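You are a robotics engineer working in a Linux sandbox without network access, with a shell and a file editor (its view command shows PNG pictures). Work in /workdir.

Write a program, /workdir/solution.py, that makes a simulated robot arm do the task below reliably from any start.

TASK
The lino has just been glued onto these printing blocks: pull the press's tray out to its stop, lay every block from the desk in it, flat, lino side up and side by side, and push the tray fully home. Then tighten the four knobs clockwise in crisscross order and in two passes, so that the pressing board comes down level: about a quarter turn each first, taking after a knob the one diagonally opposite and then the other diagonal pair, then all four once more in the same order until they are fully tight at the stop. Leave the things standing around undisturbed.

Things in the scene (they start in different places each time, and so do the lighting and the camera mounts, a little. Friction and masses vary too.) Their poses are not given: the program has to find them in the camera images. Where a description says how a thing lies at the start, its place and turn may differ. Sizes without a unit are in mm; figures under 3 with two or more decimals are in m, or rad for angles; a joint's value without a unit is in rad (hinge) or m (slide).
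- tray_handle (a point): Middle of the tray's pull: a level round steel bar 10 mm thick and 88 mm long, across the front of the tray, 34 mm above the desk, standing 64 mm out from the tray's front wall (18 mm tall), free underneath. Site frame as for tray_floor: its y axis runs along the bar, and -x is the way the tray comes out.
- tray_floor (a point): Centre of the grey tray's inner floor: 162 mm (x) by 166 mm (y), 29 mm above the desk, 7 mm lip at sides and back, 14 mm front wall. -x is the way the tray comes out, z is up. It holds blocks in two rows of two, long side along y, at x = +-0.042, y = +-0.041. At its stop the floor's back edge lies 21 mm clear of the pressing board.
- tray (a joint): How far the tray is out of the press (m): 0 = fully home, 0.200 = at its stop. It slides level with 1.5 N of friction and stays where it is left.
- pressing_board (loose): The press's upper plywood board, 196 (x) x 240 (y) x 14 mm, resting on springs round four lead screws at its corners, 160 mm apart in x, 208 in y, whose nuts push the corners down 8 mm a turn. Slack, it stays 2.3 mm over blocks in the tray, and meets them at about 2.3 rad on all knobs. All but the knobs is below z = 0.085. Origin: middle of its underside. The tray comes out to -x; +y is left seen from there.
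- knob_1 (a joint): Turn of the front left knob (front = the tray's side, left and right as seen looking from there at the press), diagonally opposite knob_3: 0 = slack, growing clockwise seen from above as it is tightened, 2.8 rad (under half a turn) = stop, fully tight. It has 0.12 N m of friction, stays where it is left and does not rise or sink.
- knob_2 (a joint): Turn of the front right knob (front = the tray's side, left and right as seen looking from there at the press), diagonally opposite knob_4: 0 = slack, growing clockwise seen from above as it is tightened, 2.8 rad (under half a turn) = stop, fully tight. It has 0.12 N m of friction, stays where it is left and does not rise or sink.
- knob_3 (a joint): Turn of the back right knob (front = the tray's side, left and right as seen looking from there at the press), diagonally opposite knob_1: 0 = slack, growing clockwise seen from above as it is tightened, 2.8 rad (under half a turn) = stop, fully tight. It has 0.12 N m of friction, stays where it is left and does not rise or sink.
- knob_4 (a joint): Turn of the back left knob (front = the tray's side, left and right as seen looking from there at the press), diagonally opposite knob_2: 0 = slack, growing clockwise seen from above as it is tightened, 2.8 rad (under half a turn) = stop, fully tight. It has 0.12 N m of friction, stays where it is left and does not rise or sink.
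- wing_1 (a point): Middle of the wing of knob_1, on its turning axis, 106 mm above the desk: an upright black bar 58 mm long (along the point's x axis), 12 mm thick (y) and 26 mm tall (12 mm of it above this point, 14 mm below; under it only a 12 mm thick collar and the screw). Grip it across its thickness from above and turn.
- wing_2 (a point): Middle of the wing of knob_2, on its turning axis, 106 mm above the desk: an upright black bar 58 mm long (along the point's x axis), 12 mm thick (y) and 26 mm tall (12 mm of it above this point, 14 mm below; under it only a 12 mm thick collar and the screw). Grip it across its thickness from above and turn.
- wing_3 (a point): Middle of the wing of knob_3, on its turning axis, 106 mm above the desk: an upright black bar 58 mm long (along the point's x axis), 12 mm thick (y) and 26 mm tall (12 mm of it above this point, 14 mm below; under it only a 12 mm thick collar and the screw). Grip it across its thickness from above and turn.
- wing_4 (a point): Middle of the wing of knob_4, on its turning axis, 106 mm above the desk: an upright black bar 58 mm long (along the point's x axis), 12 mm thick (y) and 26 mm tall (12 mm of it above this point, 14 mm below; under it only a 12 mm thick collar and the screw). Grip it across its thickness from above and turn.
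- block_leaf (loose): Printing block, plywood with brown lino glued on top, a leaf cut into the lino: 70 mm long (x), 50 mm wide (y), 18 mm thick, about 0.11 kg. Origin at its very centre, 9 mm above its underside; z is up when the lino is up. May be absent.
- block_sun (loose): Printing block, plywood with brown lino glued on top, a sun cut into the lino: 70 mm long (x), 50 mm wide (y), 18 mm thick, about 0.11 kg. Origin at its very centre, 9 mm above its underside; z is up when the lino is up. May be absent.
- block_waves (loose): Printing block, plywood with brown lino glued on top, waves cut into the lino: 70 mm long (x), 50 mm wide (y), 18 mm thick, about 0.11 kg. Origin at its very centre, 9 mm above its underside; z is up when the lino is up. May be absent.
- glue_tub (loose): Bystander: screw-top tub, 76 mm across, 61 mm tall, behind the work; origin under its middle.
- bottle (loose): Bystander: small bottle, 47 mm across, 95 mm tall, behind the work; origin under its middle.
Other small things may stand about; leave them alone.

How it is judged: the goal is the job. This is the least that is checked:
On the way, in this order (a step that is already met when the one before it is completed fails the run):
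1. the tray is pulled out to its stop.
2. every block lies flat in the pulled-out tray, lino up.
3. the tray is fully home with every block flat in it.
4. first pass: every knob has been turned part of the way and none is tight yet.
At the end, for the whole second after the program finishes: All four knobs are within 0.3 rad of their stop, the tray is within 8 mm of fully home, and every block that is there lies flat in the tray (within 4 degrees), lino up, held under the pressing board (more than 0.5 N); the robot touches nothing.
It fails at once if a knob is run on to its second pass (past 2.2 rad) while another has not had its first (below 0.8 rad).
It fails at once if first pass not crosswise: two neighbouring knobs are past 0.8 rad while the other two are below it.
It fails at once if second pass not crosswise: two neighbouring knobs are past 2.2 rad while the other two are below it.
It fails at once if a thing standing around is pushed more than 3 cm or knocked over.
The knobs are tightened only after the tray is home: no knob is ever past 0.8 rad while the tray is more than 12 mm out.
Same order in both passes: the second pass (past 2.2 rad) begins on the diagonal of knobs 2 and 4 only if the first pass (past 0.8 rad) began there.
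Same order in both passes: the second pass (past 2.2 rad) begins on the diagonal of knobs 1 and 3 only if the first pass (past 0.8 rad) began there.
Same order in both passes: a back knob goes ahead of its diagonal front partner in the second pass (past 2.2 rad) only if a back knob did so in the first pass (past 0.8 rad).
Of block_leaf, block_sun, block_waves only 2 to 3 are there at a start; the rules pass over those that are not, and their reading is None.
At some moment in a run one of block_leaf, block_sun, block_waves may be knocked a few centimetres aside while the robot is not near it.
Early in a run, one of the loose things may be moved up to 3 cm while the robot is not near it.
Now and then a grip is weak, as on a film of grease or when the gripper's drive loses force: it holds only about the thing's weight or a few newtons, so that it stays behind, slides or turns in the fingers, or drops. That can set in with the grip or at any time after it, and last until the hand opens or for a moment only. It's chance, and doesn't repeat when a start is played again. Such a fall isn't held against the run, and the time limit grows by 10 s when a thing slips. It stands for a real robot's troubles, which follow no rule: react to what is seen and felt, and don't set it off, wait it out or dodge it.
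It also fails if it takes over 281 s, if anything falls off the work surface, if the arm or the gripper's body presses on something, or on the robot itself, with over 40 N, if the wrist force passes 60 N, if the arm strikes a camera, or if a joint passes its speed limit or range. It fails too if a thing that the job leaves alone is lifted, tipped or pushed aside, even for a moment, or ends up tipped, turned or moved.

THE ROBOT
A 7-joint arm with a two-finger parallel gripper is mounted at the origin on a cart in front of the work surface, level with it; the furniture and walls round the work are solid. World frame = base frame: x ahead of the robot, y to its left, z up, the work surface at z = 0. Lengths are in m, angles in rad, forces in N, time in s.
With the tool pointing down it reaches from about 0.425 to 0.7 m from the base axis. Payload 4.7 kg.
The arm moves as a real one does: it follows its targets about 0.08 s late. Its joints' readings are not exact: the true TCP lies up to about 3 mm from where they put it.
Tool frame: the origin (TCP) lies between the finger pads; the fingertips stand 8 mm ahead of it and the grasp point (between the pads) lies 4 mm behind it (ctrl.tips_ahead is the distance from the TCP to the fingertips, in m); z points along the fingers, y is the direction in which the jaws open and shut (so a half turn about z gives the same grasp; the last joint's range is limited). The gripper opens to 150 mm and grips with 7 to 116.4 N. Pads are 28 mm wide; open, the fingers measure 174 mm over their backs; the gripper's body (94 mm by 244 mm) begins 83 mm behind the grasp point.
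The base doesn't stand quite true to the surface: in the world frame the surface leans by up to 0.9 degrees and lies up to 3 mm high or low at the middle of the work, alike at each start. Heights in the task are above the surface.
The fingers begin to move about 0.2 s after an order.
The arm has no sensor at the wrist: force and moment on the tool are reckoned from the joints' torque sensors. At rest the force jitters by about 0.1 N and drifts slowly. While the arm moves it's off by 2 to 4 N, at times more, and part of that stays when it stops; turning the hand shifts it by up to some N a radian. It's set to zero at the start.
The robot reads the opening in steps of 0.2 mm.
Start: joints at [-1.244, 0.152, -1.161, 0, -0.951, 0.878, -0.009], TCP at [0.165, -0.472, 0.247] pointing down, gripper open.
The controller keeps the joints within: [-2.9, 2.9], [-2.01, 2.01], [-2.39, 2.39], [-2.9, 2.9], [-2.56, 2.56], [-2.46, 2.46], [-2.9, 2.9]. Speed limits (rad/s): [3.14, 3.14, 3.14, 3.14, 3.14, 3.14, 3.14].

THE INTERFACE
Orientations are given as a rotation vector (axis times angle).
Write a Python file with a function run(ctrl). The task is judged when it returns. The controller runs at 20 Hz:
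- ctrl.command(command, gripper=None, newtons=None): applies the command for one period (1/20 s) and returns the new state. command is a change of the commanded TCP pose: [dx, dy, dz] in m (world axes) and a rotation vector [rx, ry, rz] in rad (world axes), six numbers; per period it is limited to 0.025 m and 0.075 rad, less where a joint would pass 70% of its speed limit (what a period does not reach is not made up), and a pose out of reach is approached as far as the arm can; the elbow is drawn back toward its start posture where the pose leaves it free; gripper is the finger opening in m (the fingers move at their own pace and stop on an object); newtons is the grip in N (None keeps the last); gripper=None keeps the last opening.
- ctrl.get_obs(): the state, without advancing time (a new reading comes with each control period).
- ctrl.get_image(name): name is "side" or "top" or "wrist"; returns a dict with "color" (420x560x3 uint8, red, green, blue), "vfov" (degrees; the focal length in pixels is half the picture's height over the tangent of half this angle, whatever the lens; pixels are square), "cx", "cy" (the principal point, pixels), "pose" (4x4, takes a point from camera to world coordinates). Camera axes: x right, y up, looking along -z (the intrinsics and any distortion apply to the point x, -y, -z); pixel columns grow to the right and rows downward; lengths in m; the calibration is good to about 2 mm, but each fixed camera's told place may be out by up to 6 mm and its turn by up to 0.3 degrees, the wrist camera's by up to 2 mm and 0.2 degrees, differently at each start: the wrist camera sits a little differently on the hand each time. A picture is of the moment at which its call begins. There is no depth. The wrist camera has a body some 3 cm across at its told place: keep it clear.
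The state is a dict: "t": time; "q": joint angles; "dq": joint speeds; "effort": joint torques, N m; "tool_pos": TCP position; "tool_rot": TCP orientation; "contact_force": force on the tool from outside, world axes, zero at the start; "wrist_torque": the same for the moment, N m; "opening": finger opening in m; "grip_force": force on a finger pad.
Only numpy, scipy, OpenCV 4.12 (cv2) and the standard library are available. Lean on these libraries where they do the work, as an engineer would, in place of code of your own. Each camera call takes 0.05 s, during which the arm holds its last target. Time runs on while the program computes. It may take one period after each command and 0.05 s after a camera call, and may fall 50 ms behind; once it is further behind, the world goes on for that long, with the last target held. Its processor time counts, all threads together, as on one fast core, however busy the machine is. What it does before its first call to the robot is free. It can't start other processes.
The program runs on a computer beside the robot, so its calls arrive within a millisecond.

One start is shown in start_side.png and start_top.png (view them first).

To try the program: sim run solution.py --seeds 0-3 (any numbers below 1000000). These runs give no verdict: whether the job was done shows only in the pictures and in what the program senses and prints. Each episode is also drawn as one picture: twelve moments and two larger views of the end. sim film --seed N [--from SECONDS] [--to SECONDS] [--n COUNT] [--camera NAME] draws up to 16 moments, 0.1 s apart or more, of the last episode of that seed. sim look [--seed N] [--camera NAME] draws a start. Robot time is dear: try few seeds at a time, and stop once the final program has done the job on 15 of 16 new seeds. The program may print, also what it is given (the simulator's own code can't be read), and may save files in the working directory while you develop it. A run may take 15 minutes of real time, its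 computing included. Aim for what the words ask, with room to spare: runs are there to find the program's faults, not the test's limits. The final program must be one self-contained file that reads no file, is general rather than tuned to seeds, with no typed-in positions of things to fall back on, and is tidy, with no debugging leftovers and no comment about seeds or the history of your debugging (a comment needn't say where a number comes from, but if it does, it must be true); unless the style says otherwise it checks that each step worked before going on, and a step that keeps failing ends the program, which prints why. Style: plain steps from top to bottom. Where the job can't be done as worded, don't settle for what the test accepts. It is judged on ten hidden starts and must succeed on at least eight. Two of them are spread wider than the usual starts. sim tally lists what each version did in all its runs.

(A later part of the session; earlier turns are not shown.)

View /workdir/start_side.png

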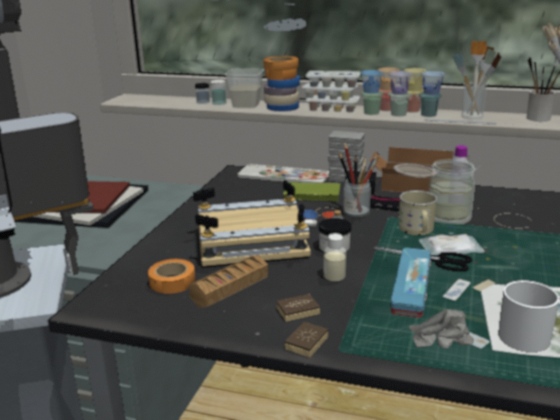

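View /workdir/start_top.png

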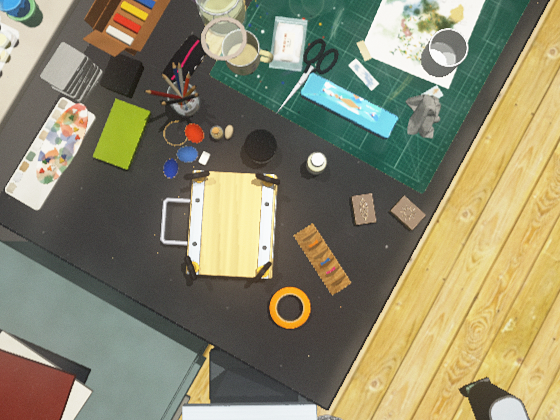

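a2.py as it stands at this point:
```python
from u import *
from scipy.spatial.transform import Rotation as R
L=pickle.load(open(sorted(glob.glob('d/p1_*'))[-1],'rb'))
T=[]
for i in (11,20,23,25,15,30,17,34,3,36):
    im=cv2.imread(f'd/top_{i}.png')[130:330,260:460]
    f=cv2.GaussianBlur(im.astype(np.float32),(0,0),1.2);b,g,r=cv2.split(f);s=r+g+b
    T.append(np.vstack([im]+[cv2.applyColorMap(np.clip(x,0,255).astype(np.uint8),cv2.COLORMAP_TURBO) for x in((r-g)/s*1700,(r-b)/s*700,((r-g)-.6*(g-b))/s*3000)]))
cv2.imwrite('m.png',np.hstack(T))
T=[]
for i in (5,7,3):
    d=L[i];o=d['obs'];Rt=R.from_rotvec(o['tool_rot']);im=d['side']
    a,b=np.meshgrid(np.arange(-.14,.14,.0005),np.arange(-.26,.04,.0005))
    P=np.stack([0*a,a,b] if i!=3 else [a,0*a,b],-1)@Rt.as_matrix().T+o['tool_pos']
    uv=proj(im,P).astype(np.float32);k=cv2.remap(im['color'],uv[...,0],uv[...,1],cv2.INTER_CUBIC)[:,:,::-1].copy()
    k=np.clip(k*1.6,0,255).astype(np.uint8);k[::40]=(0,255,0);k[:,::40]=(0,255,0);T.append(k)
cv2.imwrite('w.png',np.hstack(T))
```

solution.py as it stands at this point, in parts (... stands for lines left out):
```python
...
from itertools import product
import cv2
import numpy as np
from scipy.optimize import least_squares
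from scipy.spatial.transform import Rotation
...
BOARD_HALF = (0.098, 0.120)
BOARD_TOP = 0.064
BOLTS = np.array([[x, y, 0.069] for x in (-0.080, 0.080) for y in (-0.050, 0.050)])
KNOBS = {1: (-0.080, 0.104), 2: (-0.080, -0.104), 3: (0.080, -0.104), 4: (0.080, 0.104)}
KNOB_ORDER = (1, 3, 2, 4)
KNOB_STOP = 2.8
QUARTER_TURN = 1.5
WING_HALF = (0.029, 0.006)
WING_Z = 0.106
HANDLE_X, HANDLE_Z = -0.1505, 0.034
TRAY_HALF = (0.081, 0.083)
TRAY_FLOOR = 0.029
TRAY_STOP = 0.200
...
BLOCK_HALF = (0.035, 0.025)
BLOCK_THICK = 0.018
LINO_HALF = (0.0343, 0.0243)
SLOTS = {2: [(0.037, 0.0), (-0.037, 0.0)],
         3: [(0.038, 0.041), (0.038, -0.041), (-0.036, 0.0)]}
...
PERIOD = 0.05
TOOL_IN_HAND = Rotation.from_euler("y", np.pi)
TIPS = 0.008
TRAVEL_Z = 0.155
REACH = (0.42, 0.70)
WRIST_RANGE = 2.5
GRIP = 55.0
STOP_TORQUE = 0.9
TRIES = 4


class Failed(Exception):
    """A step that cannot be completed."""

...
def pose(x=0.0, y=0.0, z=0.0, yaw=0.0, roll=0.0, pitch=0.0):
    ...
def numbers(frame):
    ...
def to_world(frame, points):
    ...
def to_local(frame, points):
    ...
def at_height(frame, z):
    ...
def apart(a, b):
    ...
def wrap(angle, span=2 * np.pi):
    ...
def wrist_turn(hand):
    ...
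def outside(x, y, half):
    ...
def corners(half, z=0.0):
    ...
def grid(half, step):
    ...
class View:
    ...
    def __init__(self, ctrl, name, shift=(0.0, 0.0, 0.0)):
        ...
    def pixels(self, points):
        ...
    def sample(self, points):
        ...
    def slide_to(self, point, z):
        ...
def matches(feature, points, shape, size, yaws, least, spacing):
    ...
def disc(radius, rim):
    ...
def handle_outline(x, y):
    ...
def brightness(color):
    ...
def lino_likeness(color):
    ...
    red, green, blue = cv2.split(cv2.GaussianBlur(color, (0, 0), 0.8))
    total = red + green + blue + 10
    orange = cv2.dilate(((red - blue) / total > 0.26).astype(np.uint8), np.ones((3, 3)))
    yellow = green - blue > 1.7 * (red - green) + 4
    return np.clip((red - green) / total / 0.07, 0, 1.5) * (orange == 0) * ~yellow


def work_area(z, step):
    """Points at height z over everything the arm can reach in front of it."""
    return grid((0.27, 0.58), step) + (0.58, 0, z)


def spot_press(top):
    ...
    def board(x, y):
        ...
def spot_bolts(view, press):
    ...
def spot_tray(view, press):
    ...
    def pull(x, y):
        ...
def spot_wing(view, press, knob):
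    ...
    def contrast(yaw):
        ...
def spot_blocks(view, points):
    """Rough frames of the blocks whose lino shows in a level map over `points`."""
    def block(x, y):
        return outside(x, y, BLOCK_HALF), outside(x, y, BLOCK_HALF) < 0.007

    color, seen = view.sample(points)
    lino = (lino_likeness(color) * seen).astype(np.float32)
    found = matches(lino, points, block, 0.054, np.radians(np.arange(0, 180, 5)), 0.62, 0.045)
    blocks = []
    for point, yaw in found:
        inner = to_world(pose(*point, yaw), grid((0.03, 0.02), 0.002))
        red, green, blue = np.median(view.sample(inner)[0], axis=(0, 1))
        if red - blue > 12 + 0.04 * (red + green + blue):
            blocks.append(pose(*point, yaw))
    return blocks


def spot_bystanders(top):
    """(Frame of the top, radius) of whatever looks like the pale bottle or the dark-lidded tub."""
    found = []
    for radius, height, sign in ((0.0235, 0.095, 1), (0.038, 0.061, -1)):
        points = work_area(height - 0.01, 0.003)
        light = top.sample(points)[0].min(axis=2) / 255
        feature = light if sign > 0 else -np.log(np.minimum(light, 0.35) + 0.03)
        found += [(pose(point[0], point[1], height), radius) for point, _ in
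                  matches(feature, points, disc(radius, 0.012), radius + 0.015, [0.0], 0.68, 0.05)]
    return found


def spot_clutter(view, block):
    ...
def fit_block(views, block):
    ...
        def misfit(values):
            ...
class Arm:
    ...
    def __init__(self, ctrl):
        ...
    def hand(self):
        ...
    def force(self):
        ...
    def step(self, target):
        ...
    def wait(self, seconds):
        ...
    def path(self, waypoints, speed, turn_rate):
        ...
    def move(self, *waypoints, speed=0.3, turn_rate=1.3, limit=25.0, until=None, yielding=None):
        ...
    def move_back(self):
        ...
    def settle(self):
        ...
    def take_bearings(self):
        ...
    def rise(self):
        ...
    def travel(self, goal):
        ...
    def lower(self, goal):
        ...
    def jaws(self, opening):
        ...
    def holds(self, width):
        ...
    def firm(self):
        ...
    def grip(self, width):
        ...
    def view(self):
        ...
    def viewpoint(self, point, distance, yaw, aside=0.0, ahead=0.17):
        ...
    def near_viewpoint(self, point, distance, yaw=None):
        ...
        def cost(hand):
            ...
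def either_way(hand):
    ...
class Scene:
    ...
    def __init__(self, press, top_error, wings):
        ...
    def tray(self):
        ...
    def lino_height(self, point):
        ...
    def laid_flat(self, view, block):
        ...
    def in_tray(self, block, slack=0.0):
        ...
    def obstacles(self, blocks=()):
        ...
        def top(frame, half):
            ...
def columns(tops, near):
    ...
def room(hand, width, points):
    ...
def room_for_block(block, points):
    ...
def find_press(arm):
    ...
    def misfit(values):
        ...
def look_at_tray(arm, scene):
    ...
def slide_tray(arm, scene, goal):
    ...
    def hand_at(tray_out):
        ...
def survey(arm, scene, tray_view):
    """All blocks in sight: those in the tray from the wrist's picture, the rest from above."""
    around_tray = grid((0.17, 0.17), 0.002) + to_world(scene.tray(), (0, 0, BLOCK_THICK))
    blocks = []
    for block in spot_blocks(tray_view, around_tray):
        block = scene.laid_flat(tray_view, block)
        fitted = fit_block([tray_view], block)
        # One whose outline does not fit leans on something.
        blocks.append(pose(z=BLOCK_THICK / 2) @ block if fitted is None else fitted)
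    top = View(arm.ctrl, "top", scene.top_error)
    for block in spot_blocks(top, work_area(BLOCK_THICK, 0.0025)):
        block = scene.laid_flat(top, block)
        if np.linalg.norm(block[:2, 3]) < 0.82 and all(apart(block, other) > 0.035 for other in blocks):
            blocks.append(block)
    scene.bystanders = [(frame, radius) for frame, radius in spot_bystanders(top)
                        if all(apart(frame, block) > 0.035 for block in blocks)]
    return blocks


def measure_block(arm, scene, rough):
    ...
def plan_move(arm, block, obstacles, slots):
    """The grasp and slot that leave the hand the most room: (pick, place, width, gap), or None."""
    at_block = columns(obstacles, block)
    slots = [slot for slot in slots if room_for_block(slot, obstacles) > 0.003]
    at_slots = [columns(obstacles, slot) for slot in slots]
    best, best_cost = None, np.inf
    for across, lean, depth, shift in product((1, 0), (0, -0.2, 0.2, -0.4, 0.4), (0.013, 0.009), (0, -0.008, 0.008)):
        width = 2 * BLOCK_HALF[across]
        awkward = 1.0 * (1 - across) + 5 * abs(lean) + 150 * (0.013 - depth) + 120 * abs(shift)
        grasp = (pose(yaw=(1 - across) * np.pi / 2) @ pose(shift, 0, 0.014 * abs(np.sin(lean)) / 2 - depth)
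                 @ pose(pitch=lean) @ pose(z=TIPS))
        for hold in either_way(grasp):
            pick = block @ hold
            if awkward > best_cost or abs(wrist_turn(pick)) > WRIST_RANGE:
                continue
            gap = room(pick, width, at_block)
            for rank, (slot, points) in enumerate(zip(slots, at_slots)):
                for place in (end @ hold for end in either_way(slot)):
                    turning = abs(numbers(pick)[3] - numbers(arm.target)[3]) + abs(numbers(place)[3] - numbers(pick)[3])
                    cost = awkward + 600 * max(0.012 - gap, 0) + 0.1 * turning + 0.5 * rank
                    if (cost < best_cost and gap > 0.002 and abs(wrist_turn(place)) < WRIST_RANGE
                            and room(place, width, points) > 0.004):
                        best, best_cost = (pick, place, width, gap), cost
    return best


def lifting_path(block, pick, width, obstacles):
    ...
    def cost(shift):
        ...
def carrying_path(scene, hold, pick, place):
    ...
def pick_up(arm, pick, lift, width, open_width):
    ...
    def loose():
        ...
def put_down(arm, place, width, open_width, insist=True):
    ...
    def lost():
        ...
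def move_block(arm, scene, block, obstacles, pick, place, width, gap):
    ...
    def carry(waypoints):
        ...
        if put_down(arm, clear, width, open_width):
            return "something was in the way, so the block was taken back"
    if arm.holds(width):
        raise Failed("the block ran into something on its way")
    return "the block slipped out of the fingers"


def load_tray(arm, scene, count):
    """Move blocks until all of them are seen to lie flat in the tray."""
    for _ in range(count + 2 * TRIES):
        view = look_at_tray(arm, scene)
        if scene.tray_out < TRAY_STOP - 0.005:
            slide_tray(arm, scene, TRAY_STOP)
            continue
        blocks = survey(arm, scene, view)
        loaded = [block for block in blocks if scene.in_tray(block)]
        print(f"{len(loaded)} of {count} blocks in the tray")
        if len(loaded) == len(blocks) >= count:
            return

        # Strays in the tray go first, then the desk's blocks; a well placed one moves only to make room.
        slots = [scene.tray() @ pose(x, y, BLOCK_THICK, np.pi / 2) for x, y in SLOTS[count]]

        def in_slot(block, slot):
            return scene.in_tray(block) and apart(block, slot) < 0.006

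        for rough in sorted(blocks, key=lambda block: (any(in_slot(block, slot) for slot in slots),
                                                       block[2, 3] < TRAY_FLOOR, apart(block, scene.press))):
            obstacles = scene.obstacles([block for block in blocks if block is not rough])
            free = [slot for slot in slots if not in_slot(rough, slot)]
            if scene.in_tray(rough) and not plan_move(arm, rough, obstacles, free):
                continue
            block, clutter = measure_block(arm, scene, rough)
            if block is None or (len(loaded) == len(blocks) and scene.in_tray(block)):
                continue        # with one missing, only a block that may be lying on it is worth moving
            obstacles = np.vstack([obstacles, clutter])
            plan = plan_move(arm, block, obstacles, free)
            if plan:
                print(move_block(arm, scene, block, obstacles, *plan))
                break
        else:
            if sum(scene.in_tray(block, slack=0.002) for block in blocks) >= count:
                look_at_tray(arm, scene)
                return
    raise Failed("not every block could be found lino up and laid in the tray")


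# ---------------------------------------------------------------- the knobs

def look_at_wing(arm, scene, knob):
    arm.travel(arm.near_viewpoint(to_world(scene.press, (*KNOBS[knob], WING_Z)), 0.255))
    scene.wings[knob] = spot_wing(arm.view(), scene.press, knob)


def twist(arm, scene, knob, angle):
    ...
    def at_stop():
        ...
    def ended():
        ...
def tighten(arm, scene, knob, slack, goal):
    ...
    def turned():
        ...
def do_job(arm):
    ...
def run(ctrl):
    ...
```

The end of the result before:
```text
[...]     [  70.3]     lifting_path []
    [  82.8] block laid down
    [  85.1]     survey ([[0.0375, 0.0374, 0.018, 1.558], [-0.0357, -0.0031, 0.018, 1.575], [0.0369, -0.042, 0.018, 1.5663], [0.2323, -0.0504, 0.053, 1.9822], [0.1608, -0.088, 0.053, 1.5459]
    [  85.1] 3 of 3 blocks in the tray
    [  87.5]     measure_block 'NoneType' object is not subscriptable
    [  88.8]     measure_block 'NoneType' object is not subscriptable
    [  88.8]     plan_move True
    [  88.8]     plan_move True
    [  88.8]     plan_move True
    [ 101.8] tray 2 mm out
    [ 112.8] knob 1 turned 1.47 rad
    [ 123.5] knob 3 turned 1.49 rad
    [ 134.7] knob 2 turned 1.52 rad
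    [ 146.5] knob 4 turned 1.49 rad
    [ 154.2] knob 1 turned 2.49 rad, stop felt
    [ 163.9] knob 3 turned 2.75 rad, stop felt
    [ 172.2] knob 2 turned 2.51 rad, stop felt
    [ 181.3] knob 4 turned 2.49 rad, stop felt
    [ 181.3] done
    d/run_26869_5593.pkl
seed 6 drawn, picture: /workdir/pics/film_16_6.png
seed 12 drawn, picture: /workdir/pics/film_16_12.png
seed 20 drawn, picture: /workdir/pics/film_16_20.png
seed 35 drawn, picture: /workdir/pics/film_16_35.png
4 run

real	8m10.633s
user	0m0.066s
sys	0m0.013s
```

```bash
cd /workdir; cat > t7.py <<'E'
import pickle,glob,cv2,numpy as np,sys
import solution as S
class C:
    def __init__(s,im): s.im=im
    def get_image(s,n): return s.im
L=pickle.load(open(glob.glob('d/run_26987*')[0],'rb'))
i=[i for t,n,i,r in L['calls'] if n=='measure_block'][0]
z=lambda im:cv2.resize(im[110:300,170:423],(560,420),interpolation=cv2.INTER_CUBIC)
T=[z(L['images'][i-2][2]['color']),L['images'][i-1][2]['color'],L['images'][i][2]['color']]
L=pickle.load(open(glob.glob('d/run_26869*')[0],'rb'))
i=[i for t,n,i,r in L['calls'] if n=='survey'][0]
im=L['images'][i][2];v=S.View(C(im),'top')
for b in S.spot_blocks(v,S.work_area(.018,.0025)): print(b[:2,3],np.median(v.sample(S.to_world(b,S.grid((.03,.02),.002)))[0],axis=(0,1)))
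U=[im['color'],np.dstack([(S.lino_likeness(v.color)*170).astype(np.uint8)]*3),L['images'][i-1][2]['color']]
cv2.imwrite('m.png',np.vstack([np.hstack(T),np.hstack(U)])[:,:,::-1])
q=[]
for run in sorted(glob.glob('d/run_*')):
  L=pickle.load(open(run,'rb'))
  for t,n,i,r in L['calls']:
    if n=='measure_block' and r and r[0] is not None:
      for j in (i,i-1,i-2,i-3):
        v=S.View(C(L['images'][j][2]),L['images'][j][1]);c,seen=v.sample(S.to_world(r[0],S.grid((.025,.015),.002)))
        if seen.all() and (L['images'][j][1]=='wrist' or r[0][2,3]<.03):
            R,G,B=np.median(c,axis=(0,1));q.append((R,(G-B)/(R-G),(R-B)/(R+G+B)))
print(np.percentile(q,[0,2,50,98,100],axis=0).round(2))
E
python3 t7.py
```

View /workdir/m.png

```text
[ 0.58  -0.355] [138.0625   111.03125   84.112305]
[ 0.7075 -0.115 ] [149.95508 124.05469  96.72656]
[ 0.5625 -0.28  ] [143.4375  116.28516  89.55078]
[0.515  0.0025] [153.38281 124.72656  86.15625]
[[1.1423e+02 6.7000e-01 9.0000e-02]
 [1.1806e+02 7.1000e-01 9.0000e-02]
 [1.6377e+02 7.9000e-01 1.2000e-01]
 [1.9689e+02 1.0600e+00 1.7000e-01]
 [2.0074e+02 1.0700e+00 1.8000e-01]]
```

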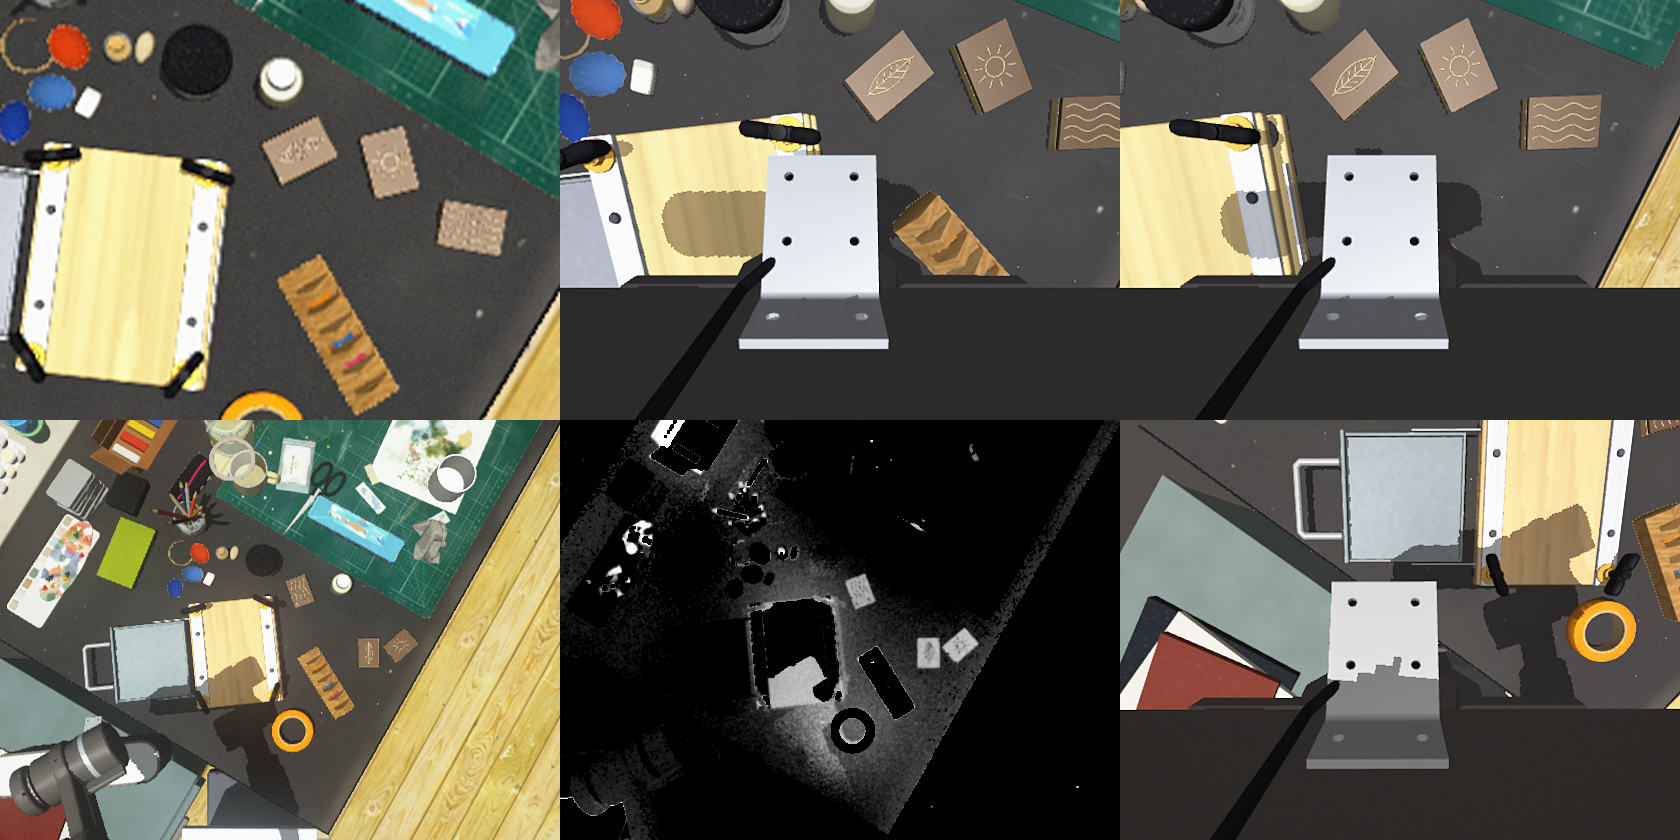

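```bash
cd /workdir; python3 - <<'E'
exec(open('ed.py').read())
rep("STOP_TORQUE = 0.9","STOP_TORQUE = 1.15")
between("    blocks = []\n    for point, yaw in found:","def spot_bystanders",'''    blocks = [pose(*point, yaw) for point, yaw in found]
    return [block for block in blocks if is_lino(view.sample(to_world(block, grid((0.029, 0.019), 0.001)))[0])]


''')
rep("def work_area(",'''def is_lino(patch):
    """Whether a patch is brown with pale carved lines, unlike a glow on the desk or a shadow on plywood."""
    red, green, blue = np.median(patch, axis=(0, 1))
    light = brightness(patch)
    lines = cv2.morphologyEx(light, cv2.MORPH_TOPHAT, np.ones((7, 7)))
    return (red - blue > 12 + 0.04 * (red + green + blue) and green - blue < 1.3 * (red - green) + 2
            and np.percentile(lines, 90) > 0.035 * np.median(light))


def work_area(''')
between("    for across, lean, depth, shift in","        for hold in either_way",'''    leans = (0, -0.2, 0.2, -0.4, 0.4, -0.6, 0.6)
    shifts = (0, -0.007, 0.007, -0.015, 0.015, -0.024, 0.024)
    for lean, shift, across, depth in product(leans, shifts, (1, 0), (0.013, 0.009)):
        if abs(shift) > BLOCK_HALF[1 - across] - 0.009:
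            continue
        width = 2 * BLOCK_HALF[across]
        awkward = 1.0 * (1 - across) + 6 * abs(lean) + 150 * (0.013 - depth) + 120 * abs(shift)
        # A leaning pad grips with its lower corner, so that corner is what is aimed.
        corner = 0.011 * np.sign(lean) * min(abs(lean) / 0.6, 1)
        grasp = (pose(yaw=(1 - across) * np.pi / 2) @ pose(shift, 0, 0.005 * abs(lean) - depth)
                 @ pose(pitch=lean) @ pose(-corner, 0, TIPS))
''')
rep("            gap = room(pick, width, at_block)\n","""            gap = room(pick, width, at_block)
            if gap < 0.002:
                continue
""")
rep("cost < best_cost and gap > 0.002 and","cost < best_cost and")
between("def load_tray(","# ---------------------------------------------------------------- the knobs",'''def move_one_block(arm, scene, blocks, count):
    """Move the first block that needs it and can be moved; False if there is none."""
    slots = [scene.tray() @ pose(x, y, BLOCK_THICK, np.pi / 2) for x, y in SLOTS[count]]
    one_hidden = all(scene.in_tray(block) for block in blocks)

    def placed_in(block):
        return [index for index, slot in enumerate(slots) if scene.in_tray(block) and apart(block, slot) < 0.006]

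    # Strays in the tray go first, then the desk's blocks, from the press outward.
    for rough in sorted(blocks, key=lambda block: (len(placed_in(block)), block[2, 3] < TRAY_FLOOR,
                                                   apart(block, scene.press))):
        obstacles = scene.obstacles([block for block in blocks if block is not rough])
        targets = slots
        if placed_in(rough) and not one_hidden:
            # The lone slot is the only one that takes any grasp, so it is worth clearing.
            targets = slots[:2] if placed_in(rough) == [2] else []
        if scene.in_tray(rough) and not plan_move(arm, rough, obstacles, targets):
            continue
        block, clutter = measure_block(arm, scene, rough)
        if block is None or (one_hidden and scene.in_tray(block)):
            continue
        obstacles = np.vstack([obstacles, clutter])
        plan = plan_move(arm, block, obstacles, targets)
        if plan:
            print(move_block(arm, scene, block, obstacles, *plan))
            return True
    return False


def load_tray(arm, scene, count):
    """Move blocks until all of them are seen to lie flat in the tray."""
    stuck = 0
    for _ in range(count + 2 * TRIES):
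        view = look_at_tray(arm, scene)
        if scene.tray_out < TRAY_STOP - 0.005:
            slide_tray(arm, scene, TRAY_STOP)
            continue
        blocks = survey(arm, scene, view)
        # A block that cannot be shifted from against the tray's wall is let be.
        loaded = sum(scene.in_tray(block, slack=0.002 if stuck else 0.0) for block in blocks)
        count = min(max(count, loaded), max(SLOTS))
        print(f"{loaded} of {count} blocks in the tray")
        if loaded >= count and (loaded == len(blocks) or stuck or count == max(SLOTS)):
            return
        count = min(max(count, len(blocks)), max(SLOTS)) if loaded >= count else count
        stuck = 0 if move_one_block(arm, scene, blocks, count) else stuck + 1
        if stuck == TRIES:
            break
    raise Failed("not every block could be found lino up, gripped and laid in the tray")


''')
rep('''        count = min(max(count, loaded), max(SLOTS))
''','')
rep('''        count = min(max(count, len(blocks)), max(SLOTS)) if loaded >= count else count
        stuck = 0 if move_one_block(arm, scene, blocks, count) else stuck + 1
''','''        places = SLOTS[min(max(count, loaded + 1), max(SLOTS))]
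        stuck = 0 if move_one_block(arm, scene, blocks, places) else stuck + 1
''')
rep("(loaded == len(blocks) or stuck or count == max(SLOTS))","(loaded >= min(len(blocks), max(SLOTS)) or stuck)")
rep("def move_one_block(arm, scene, blocks, count):","def move_one_block(arm, scene, blocks, places):")
rep("for x, y in SLOTS[count]]","for x, y in places]")
rep("    one_hidden = all(scene.in_tray(block) for block in blocks)\n","    one_hidden = all(scene.in_tray(block) for block in blocks)      # then another may be lying on it\n")
save()
E
cat > t8.py <<'E'
import pickle,glob,cv2,numpy as np,sys,time
import solution as S
cv2.setNumThreads(1)
class C:
    def __init__(s,im): s.im=im
    def get_image(s,n): return s.im
base=pickle.load(open('d/p0.pkl','rb'))['top']
q=[];old=S.is_lino
def rec(p):
    r,g,b=np.median(p,axis=(0,1));l=S.brightness(p);t=np.percentile(cv2.morphologyEx(l,cv2.MORPH_TOPHAT,np.ones((7,7))),90)/np.median(l)
    ok=old(p);q.append((ok,r,g,b,(g-b-2)/(r-g),t));return ok
S.is_lino=rec
print([len(S.spot_blocks(S.View(C(dict(base,color=cv2.imread(f'd/top_{i}.png')[:,:,::-1])),'top'),S.work_area(.018,.0025))) for i in range(1,37)])
for run in sorted(glob.glob('d/run_*'))[-8:]:
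  L=pickle.load(open(run,'rb'));press=L['calls'][0][3]
  for t,n,i,r in [c for c in L['calls'] if c[1]=='survey'][:4]:
    S.spot_blocks(S.View(C(L['images'][i][2]),'top'),S.work_area(.018,.0025))
    S.spot_blocks(S.View(C(L['images'][i-1][2]),'wrist'),S.grid((.17,.17),.002)+S.to_world(press,(-.2,0,.047)))
q=np.array(q);np.set_printoptions(precision=3,suppress=True)
print(np.percentile(q[q[:,0]>0],[0,2,50,98,100],axis=0));print(q[q[:,0]==0])
E
cat > t9.py <<'E'
import numpy as np,time,solution as S
rng=np.random.default_rng(0)
class A: target=S.pose(.5,0,.2)
n=bad=tight=0;T=[]
while n<200:
    press=S.pose(rng.uniform(.54,.59),rng.uniform(.01,.06),0,-np.pi/2+rng.uniform(-.15,.15))
    sc=S.Scene(press,0,{k:y+rng.uniform(-.15,.15) for k,y in zip(S.KNOBS,(.3,2.05,1.15,2.75))});sc.tray_out=.2
    bot=S.pose(rng.uniform(.70,.79),rng.uniform(-.2,-.08),.095);sc.bystanders=[(bot,.0235)]
    b=S.pose(rng.uniform(.58,.71),rng.uniform(-.2,-.08),.018,rng.uniform(-3,3))
    if S.outside(*S.to_local(b,bot[:3,3])[:2],S.BLOCK_HALF)<.0235+.008: continue
    if S.room_for_block(b,S.to_world(press,S.grid(S.BOARD_HALF,.004).reshape(-1,3)+(0,0,.06)))<.003: continue
    n+=1;t=time.process_time()
    p=S.plan_move(A,b,sc.obstacles(),[sc.tray()@S.pose(x,y,.018,np.pi/2) for x,y in S.SLOTS[3]]);T.append(time.process_time()-t)
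    bad+=p is None;tight+=p is not None and p[3]<.007
print(n,bad,tight,np.mean(T),max(T))
E
export OMP_NUM_THREADS=1; python3 t9.py & python3 t8.py; wait
```

```text
200 3 8 0.146403897625 0.9258077699999987
[3, 3, 3, 2, 3, 2, 3, 3, 3, 3, 3, 3, 3, 3, 2, 3, 2, 3, 2, 3, 3, 2, 2, 3, 2, 2, 3, 3, 2, 3, 3, 2, 2, 3, 3, 3]
[[  1.    113.688  90.516  68.195   0.597   0.075]
 [  1.    114.268  91.613  69.148   0.614   0.097]
 [  1.    150.609 123.098  99.594   0.865   0.188]
 [  1.    199.586 166.748 141.552   1.04    0.363]
 [  1.    209.616 180.586 149.174   1.147   0.43 ]]
[[  0.     66.303  63.168  58.363   0.895   0.058]
 [  0.     63.567  60.909  57.98    0.349   0.062]
 [  0.     76.312  71.023  64.906   0.778   0.054]
 [  0.     85.406  76.871  71.635   0.379   0.051]
 [  0.     79.875  72.489  67.957   0.343   0.052]
 [  0.     64.     61.489  60.094  -0.241   0.066]
 [  0.     94.188  88.094  80.484   0.92    0.039]
 [  0.     83.719  76.688  70.432   0.605   0.044]
 [  0.     80.365  75.389  69.594   0.763   0.045]
 [  0.     70.852  65.859  63.922  -0.013   0.059]
 [  0.     92.841  83.941  76.02    0.665   0.038]
 [  0.     90.283  83.414  76.443   0.724   0.039]
 [  0.     83.598  77.094  69.992   0.784   0.054]
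 [  0.     76.812  72.756  73.307  -0.629   0.045]
 [  0.     76.645  72.635  73.23   -0.647   0.042]
 [  0.     76.625  72.625  73.141  -0.629   0.041]
 [  0.     76.801  72.844  73.316  -0.625   0.046]
 [  0.    152.983 124.401  86.066   1.271   0.025]
 [  0.     81.889  77.762  76.547  -0.19    0.037]
 [  0.     80.938  76.812  75.312  -0.121   0.032]
 [  0.    153.081 124.152  85.665   1.261   0.026]
 [  0.     82.021  77.902  76.726  -0.2     0.038]
 [  0.    153.231 124.527  86.188   1.266   0.026]
 [  0.     81.963  77.781  76.59   -0.193   0.035]
 [  0.     80.887  76.851  75.25   -0.099   0.032]
 [  0.    152.998 124.156  85.812   1.26    0.029]
 [  0.     81.867  77.748  76.549  -0.194   0.037]]
```

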